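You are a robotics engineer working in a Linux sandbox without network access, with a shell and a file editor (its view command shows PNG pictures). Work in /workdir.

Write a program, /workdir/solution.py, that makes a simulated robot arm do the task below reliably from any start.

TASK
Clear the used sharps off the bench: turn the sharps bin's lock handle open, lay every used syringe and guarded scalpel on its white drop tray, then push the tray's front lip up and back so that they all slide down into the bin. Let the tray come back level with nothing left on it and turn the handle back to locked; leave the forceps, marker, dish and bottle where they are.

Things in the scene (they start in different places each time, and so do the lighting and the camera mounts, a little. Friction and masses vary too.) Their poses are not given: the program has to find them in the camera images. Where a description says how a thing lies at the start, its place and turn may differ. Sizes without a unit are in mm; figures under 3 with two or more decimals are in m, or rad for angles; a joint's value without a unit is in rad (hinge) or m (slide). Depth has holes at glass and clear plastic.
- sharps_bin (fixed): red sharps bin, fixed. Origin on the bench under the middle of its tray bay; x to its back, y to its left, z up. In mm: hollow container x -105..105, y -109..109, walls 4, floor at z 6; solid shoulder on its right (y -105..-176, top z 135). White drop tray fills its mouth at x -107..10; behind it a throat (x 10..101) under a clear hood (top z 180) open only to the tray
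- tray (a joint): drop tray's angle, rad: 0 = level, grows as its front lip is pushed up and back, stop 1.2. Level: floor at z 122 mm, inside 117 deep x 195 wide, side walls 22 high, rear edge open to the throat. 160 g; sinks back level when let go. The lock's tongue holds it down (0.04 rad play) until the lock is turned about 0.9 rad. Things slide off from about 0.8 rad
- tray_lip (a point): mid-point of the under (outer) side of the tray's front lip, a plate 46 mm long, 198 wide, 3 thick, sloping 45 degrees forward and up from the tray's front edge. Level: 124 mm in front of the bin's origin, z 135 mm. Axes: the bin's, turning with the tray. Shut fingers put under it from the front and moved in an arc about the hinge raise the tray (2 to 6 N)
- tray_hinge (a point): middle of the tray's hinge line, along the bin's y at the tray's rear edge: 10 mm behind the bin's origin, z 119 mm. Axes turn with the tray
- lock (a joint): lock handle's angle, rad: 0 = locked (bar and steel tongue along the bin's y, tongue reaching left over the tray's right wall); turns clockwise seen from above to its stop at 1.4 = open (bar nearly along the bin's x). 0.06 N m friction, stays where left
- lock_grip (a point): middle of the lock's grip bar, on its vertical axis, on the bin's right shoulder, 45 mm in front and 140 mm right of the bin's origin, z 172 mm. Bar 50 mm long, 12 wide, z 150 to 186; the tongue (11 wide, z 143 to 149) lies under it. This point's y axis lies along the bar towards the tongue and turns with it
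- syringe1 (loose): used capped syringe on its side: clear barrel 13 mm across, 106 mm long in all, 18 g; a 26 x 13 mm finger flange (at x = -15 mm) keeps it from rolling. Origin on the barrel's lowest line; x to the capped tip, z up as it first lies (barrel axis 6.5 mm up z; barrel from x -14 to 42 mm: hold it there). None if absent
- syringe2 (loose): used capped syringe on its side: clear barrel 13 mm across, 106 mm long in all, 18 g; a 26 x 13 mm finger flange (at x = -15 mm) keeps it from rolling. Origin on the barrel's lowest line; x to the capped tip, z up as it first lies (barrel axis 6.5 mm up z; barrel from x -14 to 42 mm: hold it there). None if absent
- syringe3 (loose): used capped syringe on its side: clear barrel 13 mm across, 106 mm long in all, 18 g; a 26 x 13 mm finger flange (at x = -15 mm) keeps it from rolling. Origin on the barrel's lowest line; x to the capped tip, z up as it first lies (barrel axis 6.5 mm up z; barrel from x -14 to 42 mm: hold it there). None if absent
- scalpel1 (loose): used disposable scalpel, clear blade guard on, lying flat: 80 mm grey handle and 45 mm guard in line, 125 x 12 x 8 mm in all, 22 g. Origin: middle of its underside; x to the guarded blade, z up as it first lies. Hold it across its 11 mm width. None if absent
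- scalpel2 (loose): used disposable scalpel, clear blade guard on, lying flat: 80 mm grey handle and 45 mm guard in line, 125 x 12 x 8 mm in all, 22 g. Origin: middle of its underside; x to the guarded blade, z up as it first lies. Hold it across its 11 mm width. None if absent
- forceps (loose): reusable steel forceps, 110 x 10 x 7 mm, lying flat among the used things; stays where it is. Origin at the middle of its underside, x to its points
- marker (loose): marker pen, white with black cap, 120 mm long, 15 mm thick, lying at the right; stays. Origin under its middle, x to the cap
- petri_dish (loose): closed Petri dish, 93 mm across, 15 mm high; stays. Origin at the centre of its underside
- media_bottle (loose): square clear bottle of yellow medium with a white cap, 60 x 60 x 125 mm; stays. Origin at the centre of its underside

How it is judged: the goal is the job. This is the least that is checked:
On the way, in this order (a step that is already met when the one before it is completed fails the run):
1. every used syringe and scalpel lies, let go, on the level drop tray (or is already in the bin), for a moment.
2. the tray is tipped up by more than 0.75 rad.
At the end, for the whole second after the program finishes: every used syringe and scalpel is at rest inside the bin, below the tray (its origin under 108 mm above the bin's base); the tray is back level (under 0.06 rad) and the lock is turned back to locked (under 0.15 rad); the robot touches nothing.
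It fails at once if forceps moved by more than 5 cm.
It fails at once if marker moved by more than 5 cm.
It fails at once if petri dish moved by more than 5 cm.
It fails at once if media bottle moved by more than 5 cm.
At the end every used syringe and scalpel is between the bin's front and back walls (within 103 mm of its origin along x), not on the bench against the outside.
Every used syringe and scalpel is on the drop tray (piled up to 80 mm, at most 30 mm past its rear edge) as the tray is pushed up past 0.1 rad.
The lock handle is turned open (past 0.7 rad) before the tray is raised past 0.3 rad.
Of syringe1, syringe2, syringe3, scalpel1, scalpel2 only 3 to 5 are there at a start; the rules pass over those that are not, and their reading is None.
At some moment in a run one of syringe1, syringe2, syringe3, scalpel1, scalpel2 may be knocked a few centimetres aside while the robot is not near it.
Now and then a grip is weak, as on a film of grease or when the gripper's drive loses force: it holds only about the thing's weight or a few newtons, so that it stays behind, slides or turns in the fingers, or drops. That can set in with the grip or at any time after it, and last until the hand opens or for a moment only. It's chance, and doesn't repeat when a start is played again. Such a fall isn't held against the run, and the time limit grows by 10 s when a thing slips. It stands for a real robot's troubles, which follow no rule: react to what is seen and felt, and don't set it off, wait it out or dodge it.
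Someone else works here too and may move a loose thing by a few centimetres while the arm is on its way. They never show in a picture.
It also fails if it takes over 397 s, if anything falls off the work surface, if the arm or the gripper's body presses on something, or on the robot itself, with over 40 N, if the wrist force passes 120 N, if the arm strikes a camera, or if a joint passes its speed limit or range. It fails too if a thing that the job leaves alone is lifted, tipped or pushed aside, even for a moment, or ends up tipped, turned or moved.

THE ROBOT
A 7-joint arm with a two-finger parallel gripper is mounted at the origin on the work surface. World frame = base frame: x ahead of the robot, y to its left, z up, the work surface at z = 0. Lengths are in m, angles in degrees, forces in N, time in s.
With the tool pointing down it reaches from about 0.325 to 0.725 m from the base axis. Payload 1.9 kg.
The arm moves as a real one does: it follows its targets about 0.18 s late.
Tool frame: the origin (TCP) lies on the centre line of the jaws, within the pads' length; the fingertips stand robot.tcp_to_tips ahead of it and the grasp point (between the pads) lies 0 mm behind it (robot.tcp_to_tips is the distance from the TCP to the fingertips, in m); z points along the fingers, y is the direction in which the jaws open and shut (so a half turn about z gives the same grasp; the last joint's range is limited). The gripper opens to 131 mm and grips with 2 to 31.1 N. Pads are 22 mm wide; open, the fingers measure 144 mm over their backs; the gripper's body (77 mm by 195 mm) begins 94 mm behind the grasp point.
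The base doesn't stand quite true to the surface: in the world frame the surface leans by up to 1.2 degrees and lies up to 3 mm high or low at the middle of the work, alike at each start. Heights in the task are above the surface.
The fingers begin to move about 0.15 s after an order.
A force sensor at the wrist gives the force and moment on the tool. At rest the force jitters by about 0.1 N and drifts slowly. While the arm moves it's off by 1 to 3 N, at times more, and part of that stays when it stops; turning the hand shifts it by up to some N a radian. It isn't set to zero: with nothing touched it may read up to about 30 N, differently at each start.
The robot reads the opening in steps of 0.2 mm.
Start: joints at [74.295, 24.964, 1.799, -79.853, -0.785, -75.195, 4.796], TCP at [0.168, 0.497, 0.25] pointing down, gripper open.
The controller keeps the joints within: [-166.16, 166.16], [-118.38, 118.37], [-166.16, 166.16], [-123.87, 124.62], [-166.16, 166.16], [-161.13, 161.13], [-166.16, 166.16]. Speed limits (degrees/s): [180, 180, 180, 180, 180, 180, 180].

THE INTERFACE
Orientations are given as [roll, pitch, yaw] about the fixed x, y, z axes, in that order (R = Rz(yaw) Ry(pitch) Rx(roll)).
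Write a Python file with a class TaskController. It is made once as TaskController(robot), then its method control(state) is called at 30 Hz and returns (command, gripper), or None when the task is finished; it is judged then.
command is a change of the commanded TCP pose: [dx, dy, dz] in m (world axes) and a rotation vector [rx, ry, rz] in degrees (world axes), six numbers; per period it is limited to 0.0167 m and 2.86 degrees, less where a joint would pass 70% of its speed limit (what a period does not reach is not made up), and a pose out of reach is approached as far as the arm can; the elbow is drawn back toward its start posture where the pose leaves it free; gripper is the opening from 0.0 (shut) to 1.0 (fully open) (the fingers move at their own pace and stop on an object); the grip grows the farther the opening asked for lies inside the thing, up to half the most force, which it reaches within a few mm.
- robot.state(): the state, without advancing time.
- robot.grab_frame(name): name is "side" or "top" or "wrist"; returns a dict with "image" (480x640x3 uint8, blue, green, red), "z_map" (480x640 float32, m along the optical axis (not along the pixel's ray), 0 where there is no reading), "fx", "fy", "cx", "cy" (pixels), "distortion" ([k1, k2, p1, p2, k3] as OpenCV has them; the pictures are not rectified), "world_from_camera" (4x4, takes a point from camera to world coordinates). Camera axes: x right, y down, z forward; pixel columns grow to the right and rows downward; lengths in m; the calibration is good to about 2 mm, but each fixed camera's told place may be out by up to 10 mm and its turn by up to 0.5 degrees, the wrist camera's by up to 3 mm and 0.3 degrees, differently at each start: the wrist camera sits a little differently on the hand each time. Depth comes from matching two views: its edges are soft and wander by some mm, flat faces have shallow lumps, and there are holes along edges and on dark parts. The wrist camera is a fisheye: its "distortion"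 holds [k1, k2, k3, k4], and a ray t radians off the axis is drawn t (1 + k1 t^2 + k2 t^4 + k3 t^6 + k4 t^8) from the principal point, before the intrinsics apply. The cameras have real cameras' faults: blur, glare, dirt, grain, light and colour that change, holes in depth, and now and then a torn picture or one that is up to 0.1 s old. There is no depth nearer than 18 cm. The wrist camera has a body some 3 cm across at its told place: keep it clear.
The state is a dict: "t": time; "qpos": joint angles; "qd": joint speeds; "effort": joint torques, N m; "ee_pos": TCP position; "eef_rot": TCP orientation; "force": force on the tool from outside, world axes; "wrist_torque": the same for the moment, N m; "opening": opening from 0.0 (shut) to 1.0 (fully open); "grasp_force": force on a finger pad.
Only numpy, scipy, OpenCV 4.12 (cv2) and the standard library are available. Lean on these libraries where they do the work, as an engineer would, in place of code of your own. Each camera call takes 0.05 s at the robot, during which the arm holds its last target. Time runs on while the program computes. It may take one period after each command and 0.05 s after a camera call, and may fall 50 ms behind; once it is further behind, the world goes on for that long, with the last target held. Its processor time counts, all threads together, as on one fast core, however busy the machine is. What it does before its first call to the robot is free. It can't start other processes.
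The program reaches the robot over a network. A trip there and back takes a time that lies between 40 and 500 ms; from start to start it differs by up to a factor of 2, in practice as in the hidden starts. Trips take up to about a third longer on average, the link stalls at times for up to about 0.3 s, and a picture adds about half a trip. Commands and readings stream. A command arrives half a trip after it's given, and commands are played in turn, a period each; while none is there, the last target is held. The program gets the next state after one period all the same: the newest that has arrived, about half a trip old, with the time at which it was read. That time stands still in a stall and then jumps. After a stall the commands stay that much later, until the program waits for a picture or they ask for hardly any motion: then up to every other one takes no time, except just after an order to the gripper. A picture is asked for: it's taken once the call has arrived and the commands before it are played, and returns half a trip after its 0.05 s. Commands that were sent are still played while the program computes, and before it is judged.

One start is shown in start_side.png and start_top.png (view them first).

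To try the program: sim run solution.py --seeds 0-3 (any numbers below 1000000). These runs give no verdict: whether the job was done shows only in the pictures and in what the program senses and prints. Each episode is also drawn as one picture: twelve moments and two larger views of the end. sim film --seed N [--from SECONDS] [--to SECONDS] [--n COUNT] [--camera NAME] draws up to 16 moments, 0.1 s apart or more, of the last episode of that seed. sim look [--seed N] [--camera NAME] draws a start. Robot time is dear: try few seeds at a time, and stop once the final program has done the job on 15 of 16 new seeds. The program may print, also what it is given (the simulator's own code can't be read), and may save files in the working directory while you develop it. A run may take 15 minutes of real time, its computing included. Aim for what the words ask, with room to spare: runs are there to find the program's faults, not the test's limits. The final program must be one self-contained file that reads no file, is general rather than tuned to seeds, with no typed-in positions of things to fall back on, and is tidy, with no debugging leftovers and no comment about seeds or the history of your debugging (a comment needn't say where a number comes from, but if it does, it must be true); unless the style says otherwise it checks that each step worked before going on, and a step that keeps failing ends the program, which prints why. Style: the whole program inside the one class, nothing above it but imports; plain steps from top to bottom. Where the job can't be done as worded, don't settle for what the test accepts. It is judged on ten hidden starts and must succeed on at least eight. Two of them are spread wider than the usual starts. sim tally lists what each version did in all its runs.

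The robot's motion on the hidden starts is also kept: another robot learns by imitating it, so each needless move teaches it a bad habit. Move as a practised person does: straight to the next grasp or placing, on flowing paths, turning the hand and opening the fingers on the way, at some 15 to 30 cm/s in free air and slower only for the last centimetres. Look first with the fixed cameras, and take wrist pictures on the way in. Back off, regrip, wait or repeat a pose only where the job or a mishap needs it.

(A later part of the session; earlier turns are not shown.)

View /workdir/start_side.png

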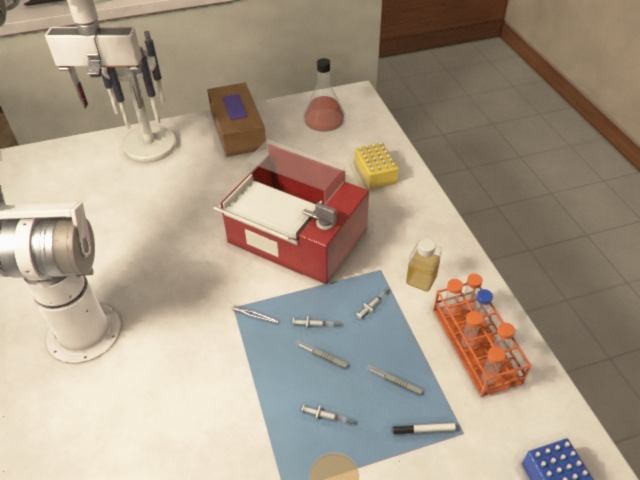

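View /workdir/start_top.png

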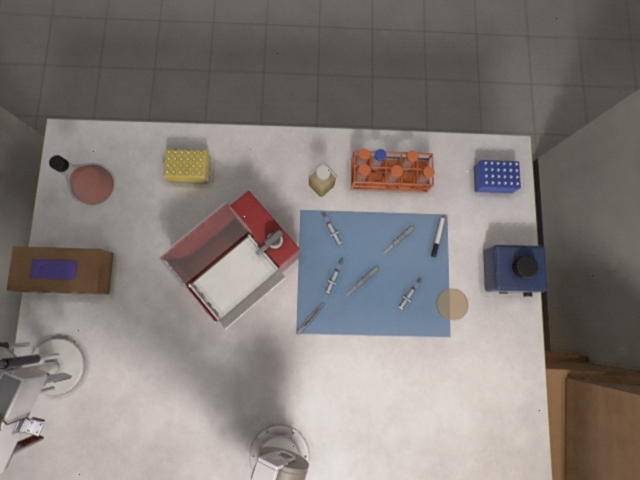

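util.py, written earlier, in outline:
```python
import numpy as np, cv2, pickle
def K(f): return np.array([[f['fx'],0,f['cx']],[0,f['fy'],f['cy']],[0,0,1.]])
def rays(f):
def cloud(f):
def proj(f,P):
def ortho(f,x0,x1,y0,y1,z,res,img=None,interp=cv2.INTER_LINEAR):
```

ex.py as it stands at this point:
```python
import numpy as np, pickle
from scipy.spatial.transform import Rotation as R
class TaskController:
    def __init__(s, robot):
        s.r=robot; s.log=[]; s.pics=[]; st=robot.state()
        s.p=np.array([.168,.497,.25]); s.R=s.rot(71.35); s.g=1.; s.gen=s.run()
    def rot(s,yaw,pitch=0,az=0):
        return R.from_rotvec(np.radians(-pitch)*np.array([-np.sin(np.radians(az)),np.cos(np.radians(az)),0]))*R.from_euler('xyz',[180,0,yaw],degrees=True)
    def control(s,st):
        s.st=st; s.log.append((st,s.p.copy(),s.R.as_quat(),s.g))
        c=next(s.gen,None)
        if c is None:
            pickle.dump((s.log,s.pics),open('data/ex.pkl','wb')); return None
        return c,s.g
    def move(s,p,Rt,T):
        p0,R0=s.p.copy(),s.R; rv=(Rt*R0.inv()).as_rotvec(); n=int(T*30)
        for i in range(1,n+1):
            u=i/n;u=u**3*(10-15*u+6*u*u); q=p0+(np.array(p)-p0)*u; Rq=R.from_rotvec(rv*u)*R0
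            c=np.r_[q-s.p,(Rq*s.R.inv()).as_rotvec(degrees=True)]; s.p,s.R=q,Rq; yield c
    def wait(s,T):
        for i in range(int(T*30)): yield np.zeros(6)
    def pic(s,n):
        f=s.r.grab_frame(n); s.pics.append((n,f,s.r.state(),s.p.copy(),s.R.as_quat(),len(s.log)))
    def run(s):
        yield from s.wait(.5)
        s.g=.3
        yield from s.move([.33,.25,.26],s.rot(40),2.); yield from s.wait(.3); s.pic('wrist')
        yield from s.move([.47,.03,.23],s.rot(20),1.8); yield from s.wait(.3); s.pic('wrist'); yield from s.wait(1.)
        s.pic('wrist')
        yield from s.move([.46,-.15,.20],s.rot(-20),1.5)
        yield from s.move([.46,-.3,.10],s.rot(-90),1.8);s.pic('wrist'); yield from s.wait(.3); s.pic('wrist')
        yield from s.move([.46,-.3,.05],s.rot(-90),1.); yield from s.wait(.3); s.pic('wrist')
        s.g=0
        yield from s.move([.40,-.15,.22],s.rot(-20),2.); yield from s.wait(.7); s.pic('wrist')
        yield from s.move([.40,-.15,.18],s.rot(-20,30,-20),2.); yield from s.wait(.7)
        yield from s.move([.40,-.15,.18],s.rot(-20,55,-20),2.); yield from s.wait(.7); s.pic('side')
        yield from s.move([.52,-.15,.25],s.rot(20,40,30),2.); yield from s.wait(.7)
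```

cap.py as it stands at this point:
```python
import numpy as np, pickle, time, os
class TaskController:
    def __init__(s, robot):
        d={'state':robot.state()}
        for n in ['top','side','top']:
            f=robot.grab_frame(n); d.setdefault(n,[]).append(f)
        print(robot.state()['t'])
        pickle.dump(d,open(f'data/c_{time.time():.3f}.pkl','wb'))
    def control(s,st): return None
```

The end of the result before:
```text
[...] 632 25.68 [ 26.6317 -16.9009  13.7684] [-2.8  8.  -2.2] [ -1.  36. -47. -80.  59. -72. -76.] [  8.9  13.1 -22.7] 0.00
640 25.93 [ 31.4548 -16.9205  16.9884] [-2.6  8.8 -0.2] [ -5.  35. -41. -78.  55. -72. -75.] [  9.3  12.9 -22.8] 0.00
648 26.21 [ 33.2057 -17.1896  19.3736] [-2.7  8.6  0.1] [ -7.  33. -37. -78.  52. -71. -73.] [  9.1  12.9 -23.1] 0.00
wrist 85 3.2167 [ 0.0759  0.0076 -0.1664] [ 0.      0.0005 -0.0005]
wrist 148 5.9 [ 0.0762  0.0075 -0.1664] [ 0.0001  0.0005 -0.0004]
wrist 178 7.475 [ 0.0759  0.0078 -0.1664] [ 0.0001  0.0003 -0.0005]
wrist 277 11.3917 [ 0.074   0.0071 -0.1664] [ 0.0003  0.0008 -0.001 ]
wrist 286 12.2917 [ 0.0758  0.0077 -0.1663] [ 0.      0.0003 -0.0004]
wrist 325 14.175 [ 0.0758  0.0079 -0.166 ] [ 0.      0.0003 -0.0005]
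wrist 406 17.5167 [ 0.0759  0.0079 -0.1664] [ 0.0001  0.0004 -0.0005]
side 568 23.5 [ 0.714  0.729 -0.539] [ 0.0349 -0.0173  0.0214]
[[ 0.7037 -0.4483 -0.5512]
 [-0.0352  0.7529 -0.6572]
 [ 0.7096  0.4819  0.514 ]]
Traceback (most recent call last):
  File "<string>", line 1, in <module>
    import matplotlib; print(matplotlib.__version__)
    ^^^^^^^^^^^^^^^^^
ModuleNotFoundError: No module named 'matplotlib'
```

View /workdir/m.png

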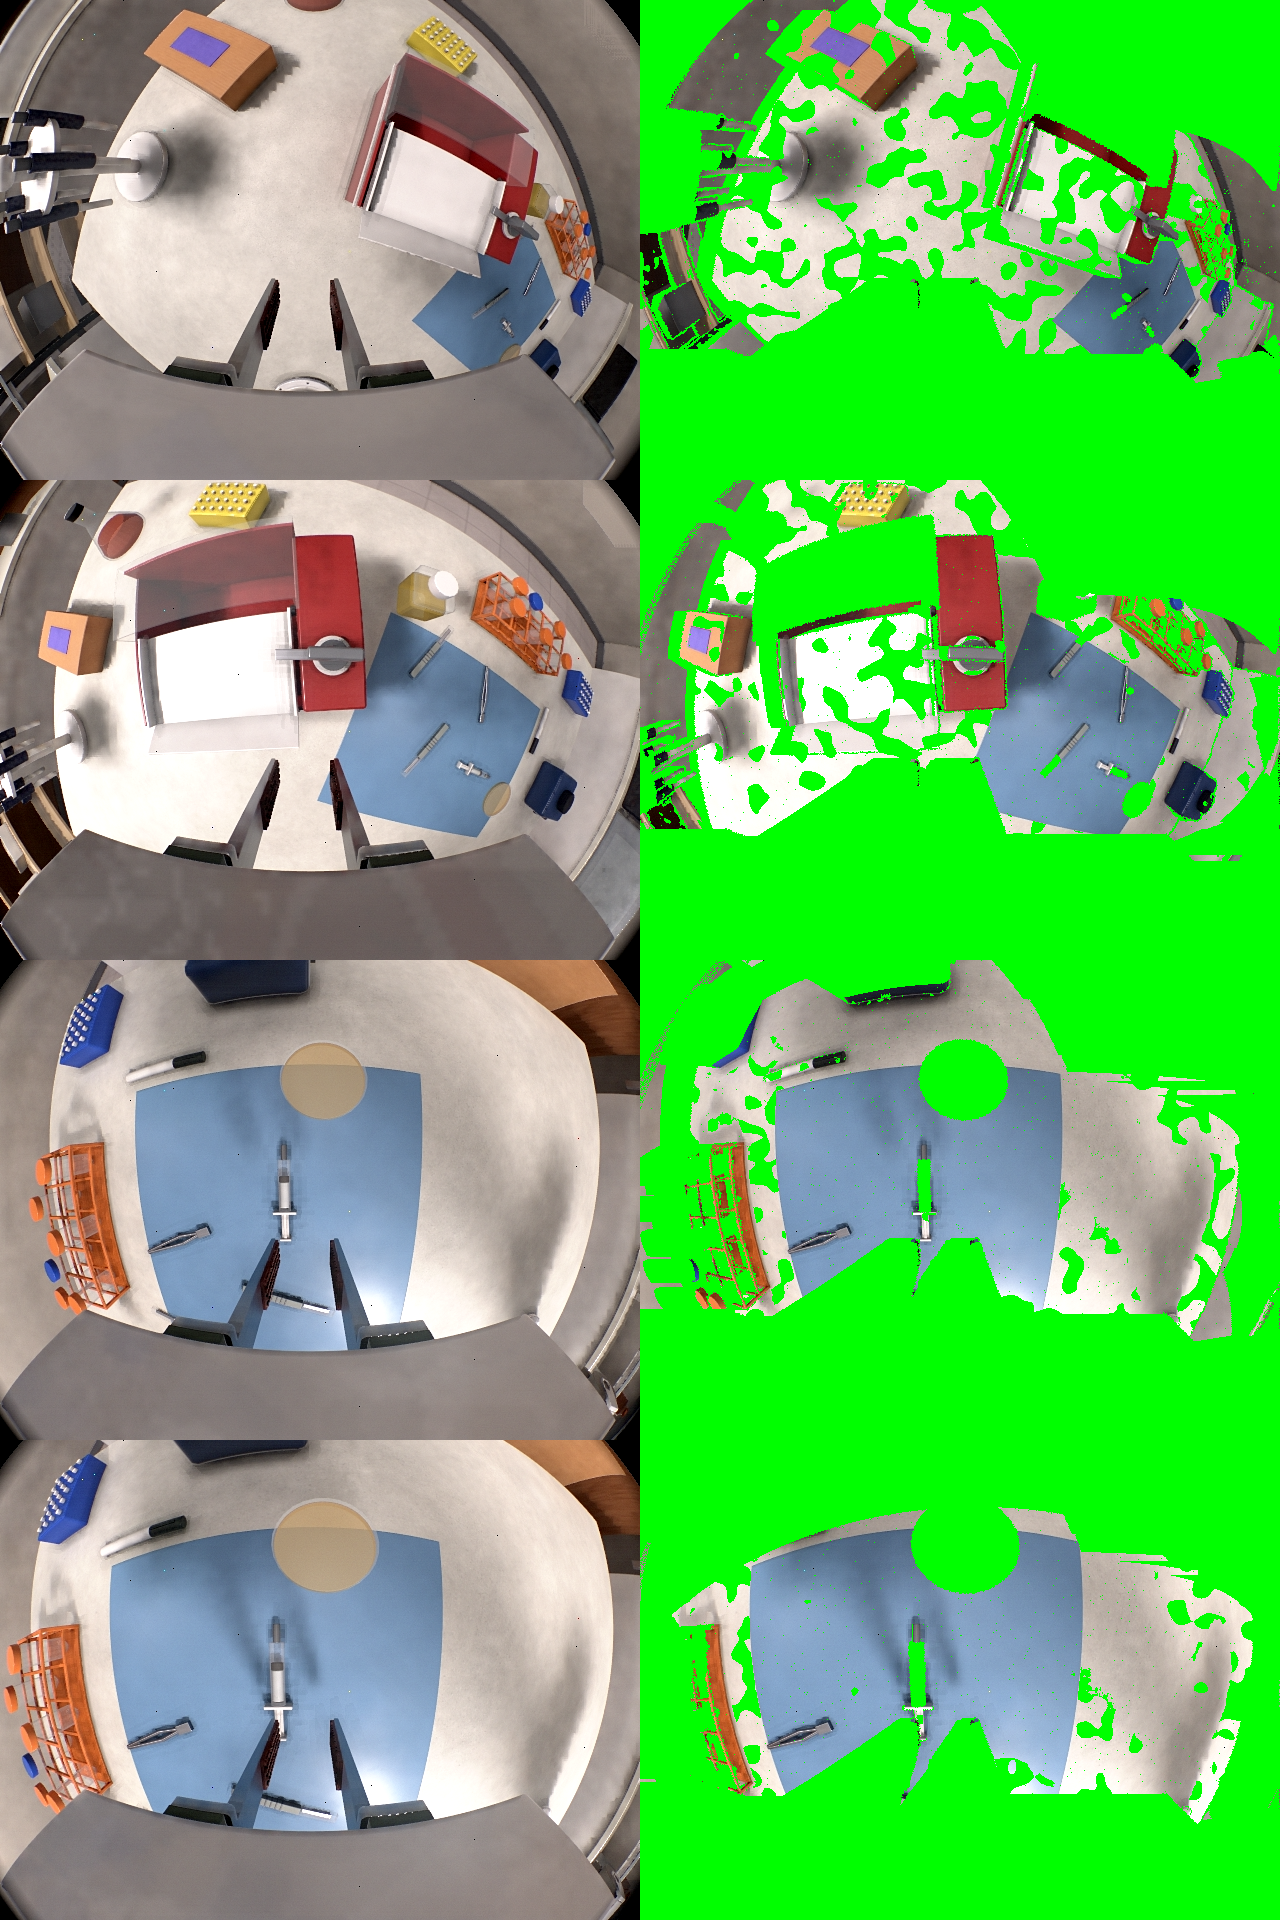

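```bash
cd /workdir; cat > kin.py <<'E'
from util import *
from scipy.spatial.transform import Rotation as R
from scipy.optimize import least_squares
def fk(q,x,sg,full=False):
    q=np.radians(np.atleast_2d(q))*sg; n=len(q); Rm=np.tile(np.eye(3),(n,1,1)); p=np.zeros((n,3))
    offs=[[0,0,0],[0,0,x[0]],[0,0,0],[x[1],0,x[2]],[x[3],0,0],[0,0,x[4]],[x[5],0,0]]; ps=[]
    for i,a in enumerate('zyzyzyz'):
        p=p+Rm@np.array(offs[i],float); ps.append(p); Rm=Rm@R.from_euler(a,q[:,i]).as_matrix()
    p=p+Rm@np.array([0,0,x[6]]); Rm=Rm@R.from_euler('z',x[7]).as_matrix()
    return (p,Rm,ps) if full else (p,Rm)
if __name__=='__main__':
    log,_=pickle.load(open('data/ex.pkl','rb'));log=log[::8]
    Q=np.array([l[0]['qpos'] for l in log]);P=np.array([l[0]['ee_pos'] for l in log]);E=R.from_euler('xyz',[l[0]['eef_rot'] for l in log],degrees=True)
    import itertools
    out=[]
    for s in itertools.product([1,-1],repeat=3):
        sg=np.array([1,1,1,-1,s[0],s[1],s[2]])
        def r(x):
            p,Rm=fk(Q,x,sg);return np.r_[(p-P).ravel(),.2*(R.from_matrix(Rm)*E.inv()).as_rotvec().ravel()]
        o=least_squares(r,[.35,0,.4,0,.4,0,.3,3.]);print(sg,o.x,np.sqrt(np.mean(o.fun**2)))
E
python3 kin.py
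```

```text
[ 1  1  1 -1  1  1  1] [ 0.0518  0.0147  0.2642 -0.17    0.4695 -0.0555 -0.1288  3.1415] 0.17015838186643834
[ 1  1  1 -1  1  1 -1] [ 0.0518  0.0147  0.2642 -0.17    0.4695 -0.0555 -0.1288  2.7259] 0.1969353814396135
[ 1  1  1 -1  1 -1  1] [ 0.2833 -0.0161  0.4265  0.0691  0.3571 -0.0226  0.267   3.1416] 0.015906452822306006
[ 1  1  1 -1  1 -1 -1] [ 0.2833 -0.0161  0.4265  0.0691  0.3571 -0.0226  0.267   2.8114] 0.12030400486288254
[ 1  1  1 -1 -1  1  1] [-0.1075  0.0689  0.2969 -0.2437  0.2065  0.0607 -0.0324  4.3554] 0.18111986109090816
[ 1  1  1 -1 -1  1 -1] [-0.1075  0.0689  0.2969 -0.2437  0.2065  0.0607 -0.0324  3.7475] 0.16649907280061374
[ 1  1  1 -1 -1 -1  1] [-0.0805  0.1231  0.3896 -0.1163  0.2547  0.065   0.0164  3.1266] 0.09759663109565662
[ 1  1  1 -1 -1 -1 -1] [-0.0805  0.1231  0.3896 -0.1163  0.2547  0.065   0.0164  3.5114] 0.08987436320989683
```

```bash
cd /workdir; cat > kin.py <<'E'
from util import *
from scipy.spatial.transform import Rotation as R
from scipy.optimize import least_squares
def fk(q,x,sg,full=False):
    q=np.radians(np.atleast_2d(q))*sg; n=len(q); Rm=np.tile(np.eye(3),(n,1,1)); p=np.zeros((n,3))
    offs=[[0,0,0],[x[8],0,x[0]],[x[9],x[10],0],[x[1],0,x[2]],[x[3],x[11],0],[x[12],0,x[4]],[x[5],x[13],0]]; ps=[]
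    for i,a in enumerate('zyzyzyz'):
        p=p+Rm@np.array(offs[i],float); ps.append(p); Rm=Rm@R.from_euler(a,q[:,i]).as_matrix()
    p=p+Rm@np.array([0,0,x[6]]); Rm=Rm@R.from_euler('z',x[7]).as_matrix()
    return (p,Rm,ps) if full else (p,Rm)
if __name__=='__main__':
    log,_=pickle.load(open('data/ex.pkl','rb'));log=log[::8]
    Q=np.array([l[0]['qpos'] for l in log]);P=np.array([l[0]['ee_pos'] for l in log]);E=R.from_euler('xyz',[l[0]['eef_rot'] for l in log],degrees=True)
    import itertools
    for s in itertools.product([1,-1],repeat=3):
        sg=np.array([1,1,s[2],-1,s[0],-1,s[1]])
        def r(x):
            p,Rm=fk(Q,x,sg);return np.r_[(p-P).ravel(),.2*(R.from_matrix(Rm)*E.inv()).as_rotvec().ravel()]
        o=least_squares(r,[.35,0,.4,0,.4,0,.3,3.,0,0,0,0,0,0]);print(sg,o.x,np.sqrt(np.mean(o.fun**2)))
E
python3 kin.py
```

```text
[ 1  1  1 -1  1 -1  1] [ 0.2818  0.      0.4262  0.      0.3527  0.      0.3276  3.1416 -0.      0.      0.0831 -0.0745  0.     -0.0467] 4.3233902956303454e-11
[ 1  1 -1 -1  1 -1  1] [ 0.0251 -0.6003  0.448  -0.0919  0.3142 -0.0041  0.0375  3.6191  0.0442  0.6137 -0.2174  0.2624  0.1522 -0.1033] 0.09097618986958031
[ 1  1  1 -1  1 -1 -1] [ 0.2818  0.      0.4262  0.      0.3527  0.      0.3276  2.8114 -0.      0.      0.0831 -0.0745  0.     -0.0467] 0.1192478022634389
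[ 1  1 -1 -1  1 -1 -1] [ 0.0251 -0.6003  0.448  -0.0919  0.3142 -0.0041  0.0375  3.5298  0.0442  0.6137 -0.2174  0.2624  0.1522 -0.1033] 0.11403780136336615
[ 1  1  1 -1 -1 -1  1] [-0.0395  0.2995  0.352   0.0551  0.2407  0.1324  0.018   3.1266  0.1057 -0.168   0.0759  0.0003 -0.1463 -0.1066] 0.09594749311421627
[ 1  1 -1 -1 -1 -1  1] [ 0.1355 -0.5437  0.47    0.2217  0.3495  0.0248  0.0802  3.4676  0.0142  0.6056 -0.2444  0.3407 -0.0755 -0.153 ] 0.0951603479198909
[ 1  1  1 -1 -1 -1 -1] [-0.0395  0.2995  0.352   0.0551  0.2407  0.1324  0.018   3.5114  0.1057 -0.168   0.0759  0.0003 -0.1463 -0.1066] 0.08808075951117442
[ 1  1 -1 -1 -1 -1 -1] [ 0.1355 -0.5437  0.47    0.2217  0.3495  0.0248  0.0802  3.945   0.0142  0.6056 -0.2444  0.3407 -0.0755 -0.153 ] 0.08306456869299707
```

```bash
cd /workdir; sed -i "s/\['top','side','top'\]/['top','side']/" cap.py; for s in $(seq 12 39); do sim run cap.py --seeds $s-$s >/dev/null; mv data/c_* data/s$s.pkl; done
python3 - <<'E'
import re
s=open('ex.py').read()
s=s[:s.index('    def run(s):')]+'''    def run(s):
        s.g=0
        yield from s.move([.33,.15,.22],s.rot(30),2.)
        for x,y in [(.34,-.02),(.36,-.47),(.55,-.33),(.66,-.2)]:
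            z0=.011-.0017+.0163*(x-.5)
            yield from s.move([x,y,.06],s.rot(0),1.8)
            yield from s.move([x,y,z0+.005],s.rot(0),.8); yield from s.wait(.6)
            f0=s.st['force'][2]
            while s.st['force'][2]-f0<4 and s.p[2]>z0-.007:
                c=np.array([0,0,-.003/30,0,0,0]); s.p=s.p+c[:3]; yield c
            yield from s.wait(.6)
            yield from s.move([x,y,.06],s.rot(0),.8)
'''
open('touch.py','w').write(s.replace('ex.pkl','touch.pkl'))
E
sim run touch.py --seeds 1-1
python3 -c "
from util import *
log,_=pickle.load(open('data/touch.pkl','rb'))
for i,(st,p,q,g) in enumerate(log):
    if st['ee_pos'][2]<.017 and i%4==0: print(i,'%.2f'%st['t'],st['ee_pos']*1000-[0,0,11],'%.2f'%(p[2]*1000-11),np.round(st['force'],1))
o=[]
for s in range(12,40):
    d=pickle.load(open(f'data/s{s}.pkl','rb'));o.append(d['top'][0]['image'][110:370,80:560])
cv2.imwrite('m.png',np.vstack([np.hstack(o[i:i+4]) for i in range(0,28,4)]))
"
```

View /workdir/m.png

```text
seed 1: ran (30.45 s)
  peaks (forces smoothed over 0.04 s; joint_speed as a share of its limit): {'wrist_N': 36.06, 'joint_speed': 0.39}
seed 1 drawn, picture: /workdir/pics/film_42_1.png
1 run
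148 4.77 [339.7586 -19.6597   5.3675] 0.69 [  0.3 -13.7  -6.4]
152 4.90 [339.9726 -19.706    1.4742] 0.69 [  0.  -13.7  -6.1]
156 5.03 [340.2647 -19.6082   0.6756] 0.69 [  0.1 -13.7  -6.1]
160 5.16 [340.2772 -19.5589   0.465 ] 0.29 [  0.2 -13.8  -6.2]
164 5.29 [340.2024 -19.5693   0.3405] -0.11 [ -0.1 -13.7  -6.1]
168 5.43 [340.1368 -19.5962   0.2646] -0.51 [  0.3 -13.7  -6.1]
172 5.57 [340.118  -19.6131   0.0967] -0.91 [  0.3 -13.5  -5.9]
176 5.70 [340.079  -19.6223  -0.2657] -1.31 [  0.1 -13.7  -6.2]
180 5.83 [340.0637 -19.6298  -0.6622] -1.71 [  0.1 -13.8  -6.1]
184 5.97 [340.0607 -19.6323  -1.06  ] -2.11 [ -0.2 -13.6  -6.1]
188 6.10 [340.0634 -19.6302  -1.4574] -2.51 [ -0.1 -13.6  -5.9]
192 6.23 [340.0642 -19.6286  -1.856 ] -2.91 [  0.1 -13.5  -6.3]
196 6.37 [340.0651 -19.6287  -2.2555] -3.31 [ -0.2 -13.8  -6.3]
200 6.49 [340.0641 -19.6274  -2.6305] -3.71 [ -0.1 -13.7  -6.3]
204 6.63 [340.0631 -19.6288  -3.0553] -4.11 [  0.1 -13.6  -6.2]
208 6.77 [340.0637 -19.629   -3.4556] -4.51 [  0.1 -13.7  -6. ]
212 6.90 [340.0642 -19.6283  -3.8553] -4.91 [  0.1 -13.6  -6.2]
216 7.03 [340.0647 -19.6293  -4.2297] -5.31 [ -0.  -13.6  -6. ]
220 7.17 [340.0631 -19.6276  -4.6556] -5.71 [  0.1 -13.6  -6.2]
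224 7.30 [340.0649 -19.6289  -5.0543] -6.11 [  0.  -13.8  -6.2]
228 7.43 [340.0757 -19.6369  -5.164 ] -6.51 [ -0.4 -13.2  -1.8]
232 7.56 [340.0756 -19.6399  -5.2187] -6.51 [ -1.2 -13.    2.3]
236 7.69 [340.0761 -19.6423  -5.2546] -6.51 [ -1.9 -12.7   5.8]
240 7.83 [340.0775 -19.6453  -5.2873] -6.51 [ -2.5 -12.3   9.8]
244 7.96 [340.0773 -19.6476  -5.3012] -6.51 [ -2.8 -12.2  11.5]
248 8.09 [340.0766 -19.6476  -5.3051] -6.23 [ -2.9 -12.1  12.3]
252 8.22 [340.0761 -19.6483  -5.3052] -0.76 [ -3.  -12.2  12.5]
256 8.37 [340.0769 -19.6465  -5.3065] 12.73 [ -3.  -12.   12.4]
260 8.50 [340.0764 -19.6483  -5.3059] 29.76 [ -2.6 -12.   12.4]
264 8.63 [340.0601 -19.6381  -5.1681] 43.25 [ -0.3 -13.   -1.4]
268 8.76 [338.3801 -19.7219   0.0212] 48.72 [  0.5 -13.7  -6.7]
524 17.30 [ 549.8072 -329.3328    5.7635] 4.12 [  0.1 -13.7  -6.6]
528 17.43 [ 550.1739 -329.6946    4.4237] 4.12 [  0.1 -13.7  -6.2]
532 17.57 [ 550.2381 -329.7555    4.1127] 3.92 [  0.2 -13.7  -6.1]
536 17.70 [ 550.1778 -329.7095    3.8918] 3.52 [  0.3 -13.5  -6.3]
540 17.83 [ 550.1053 -329.6735    3.7199] 3.12 [  0.1 -13.5  -6.2]
544 17.97 [ 550.0603 -329.6415    3.5644] 2.72 [  0.3 -13.5  -6.1]
548 18.10 [ 550.0848 -329.6552    3.3921] 2.32 [  0.4 -13.6  -6.1]
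552 18.23 [ 550.0872 -329.6549    3.0327] 1.92 [  0.1 -13.7  -6.1]
556 18.37 [ 550.059  -329.6349    2.5833] 1.52 [  0.3 -13.8  -5.9]
560 18.50 [ 550.0579 -329.6368    2.1763] 1.12 [ -0.  -13.7  -6. ]
564 18.63 [ 550.0578 -329.6328    1.7712] 0.72 [  0.2 -13.6  -6.2]
568 18.77 [ 550.0554 -329.6347    1.3711] 0.32 [  0.3 -13.5  -6. ]
572 18.89 [ 550.0578 -329.6316    0.9959] -0.08 [  0.1 -13.8  -6.1]
576 19.03 [ 550.0572 -329.6339    0.5718] -0.48 [  0.  -13.9  -6. ]
580 19.16 [ 550.0568 -329.6325    0.1961] -0.88 [  0.1 -13.9  -6.2]
584 19.30 [ 550.057  -329.6326   -0.2283] -1.28 [  0.1 -13.8  -6.2]
588 19.43 [ 550.0567 -329.6315   -0.6304] -1.68 [  0.2 -13.8  -6.1]
592 19.57 [ 550.0585 -329.632    -1.0285] -2.08 [  0.2 -13.8  -6.1]
596 19.70 [ 550.0565 -329.6317   -1.4297] -2.48 [  0.1 -14.   -6. ]
600 19.83 [ 550.0632 -329.6372   -1.7881] -2.88 [  0.1 -13.7  -5.7]
604 19.97 [ 550.0729 -329.645    -1.8192] -3.28 [ -0.2 -13.1  -4.5]
608 20.10 [ 550.0768 -329.6488   -1.8609] -3.68 [ -0.9 -12.9  -3. ]
612 20.23 [ 550.0814 -329.6521   -1.8983] -3.78 [ -1.4 -12.1  -0.4]
616 20.37 [ 550.0821 -329.6558   -1.915 ] -3.78 [ -1.8 -12.    1. ]
620 20.50 [ 550.0857 -329.6554   -1.9284] -3.78 [ -2.2 -11.5   2.1]
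624 20.62 [ 550.0854 -329.6566   -1.9366] -3.78 [ -2.4 -11.4   2.7]
628 20.76 [ 550.0861 -329.6555   -1.9415] -3.75 [ -2.5 -11.3   3.3]
632 20.90 [ 550.0881 -329.6563   -1.9419] -0.38 [ -2.4 -11.5   3.4]
636 21.03 [ 550.0874 -329.6577   -1.9448] 10.74 [ -2.7 -11.2   3.5]
640 21.16 [ 550.0865 -329.6589   -1.9463] 26.71 [ -2.6 -11.3   3.8]
644 21.30 [ 550.0873 -329.657    -1.9317] 40.96 [ -2.3 -11.6   2.6]
648 21.43 [ 548.9716 -328.9437   -1.0047] 48.15 [  0.3 -13.7  -6.8]
748 24.77 [ 660.2813 -199.6723    5.9924] 5.81 [  0.4 -13.7  -6.1]
752 24.90 [ 660.1832 -199.6937    5.7374] 5.41 [  0.1 -13.6  -6.3]
756 25.03 [ 660.1155 -199.6838    5.5967] 5.01 [  0.3 -13.6  -6.1]
760 25.17 [ 660.0536 -199.7304    5.5173] 4.61 [  0.2 -13.7  -6. ]
764 25.30 [ 660.0398 -199.7396    5.2992] 4.21 [  0.2 -13.6  -6. ]
768 25.43 [ 660.0186 -199.6865    4.9094] 3.81 [  0.  -13.5  -5.9]
772 25.57 [ 660.1001 -199.4371    4.4617] 3.41 [  0.2 -13.6  -6.1]
776 25.70 [ 660.122  -199.3935    4.0662] 3.01 [  0.4 -13.8  -6.2]
780 25.83 [ 660.0963 -199.4819    3.6611] 2.61 [  0.3 -13.8  -5.9]
784 25.97 [ 660.0658 -199.5994    3.2663] 2.21 [  0.2 -13.5  -6. ]
788 26.10 [ 660.0615 -199.6113    2.8624] 1.81 [  0.3 -13.7  -6.2]
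792 26.23 [ 660.0558 -199.6331    2.464 ] 1.41 [  0.4 -13.9  -6.2]
796 26.37 [ 660.058  -199.6285    2.064 ] 1.01 [  0.2 -13.6  -6.2]
800 26.50 [ 660.0578 -199.6311    1.665 ] 0.61 [  0.2 -13.6  -6.3]
804 26.63 [ 660.0583 -199.6284    1.2635] 0.21 [  0.1 -13.7  -6.1]
808 26.76 [ 660.057  -199.6297    0.8892] -0.19 [  0.2 -13.7  -6.1]
812 26.90 [ 660.0575 -199.6291    0.463 ] -0.59 [  0.2 -13.5  -5.8]
816 27.03 [ 660.0588 -199.6305    0.0658] -0.99 [  0.1 -13.5  -5.9]
820 27.17 [ 660.0771 -199.6383    0.0165] -1.39 [ -0.2 -13.5  -4.9]
824 27.30 [ 660.0829 -199.6407   -0.0267] -1.79 [ -0.8 -13.1  -3.5]
828 27.43 [ 660.0875 -199.6429   -0.065 ] -2.09 [ -1.6 -12.9  -1.6]
832 27.57 [ 660.0908 -199.6466   -0.0884] -2.09 [ -2.3 -12.5   0.2]
836 27.70 [ 660.0928 -199.6438   -0.1035] -2.09 [ -2.5 -12.3   1.1]
840 27.83 [ 660.0946 -199.6472   -0.1134] -2.09 [ -2.7 -12.    2.1]
844 27.95 [ 660.0948 -199.647    -0.118 ] -2.09 [ -3.1 -12.    2.3]
848 28.10 [ 660.0953 -199.6474   -0.1188] -1.27 [ -2.9 -12.    2.6]
852 28.23 [ 660.096  -199.6463   -0.1183] 5.69 [ -3.  -12.    2.6]
856 28.37 [ 660.0955 -199.647    -0.1183] 19.48 [ -3.  -12.    2.5]
860 28.50 [ 660.0954 -199.6477   -0.1193] 34.94 [ -3.  -11.9   2.6]
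864 28.63 [ 660.0754 -199.636    -0.0415] 45.70 [ -0.8 -13.3  -2.7]
868 28.77 [ 658.0726 -199.0854    4.4423] 48.97 [  0.3 -13.4  -6. ]
```

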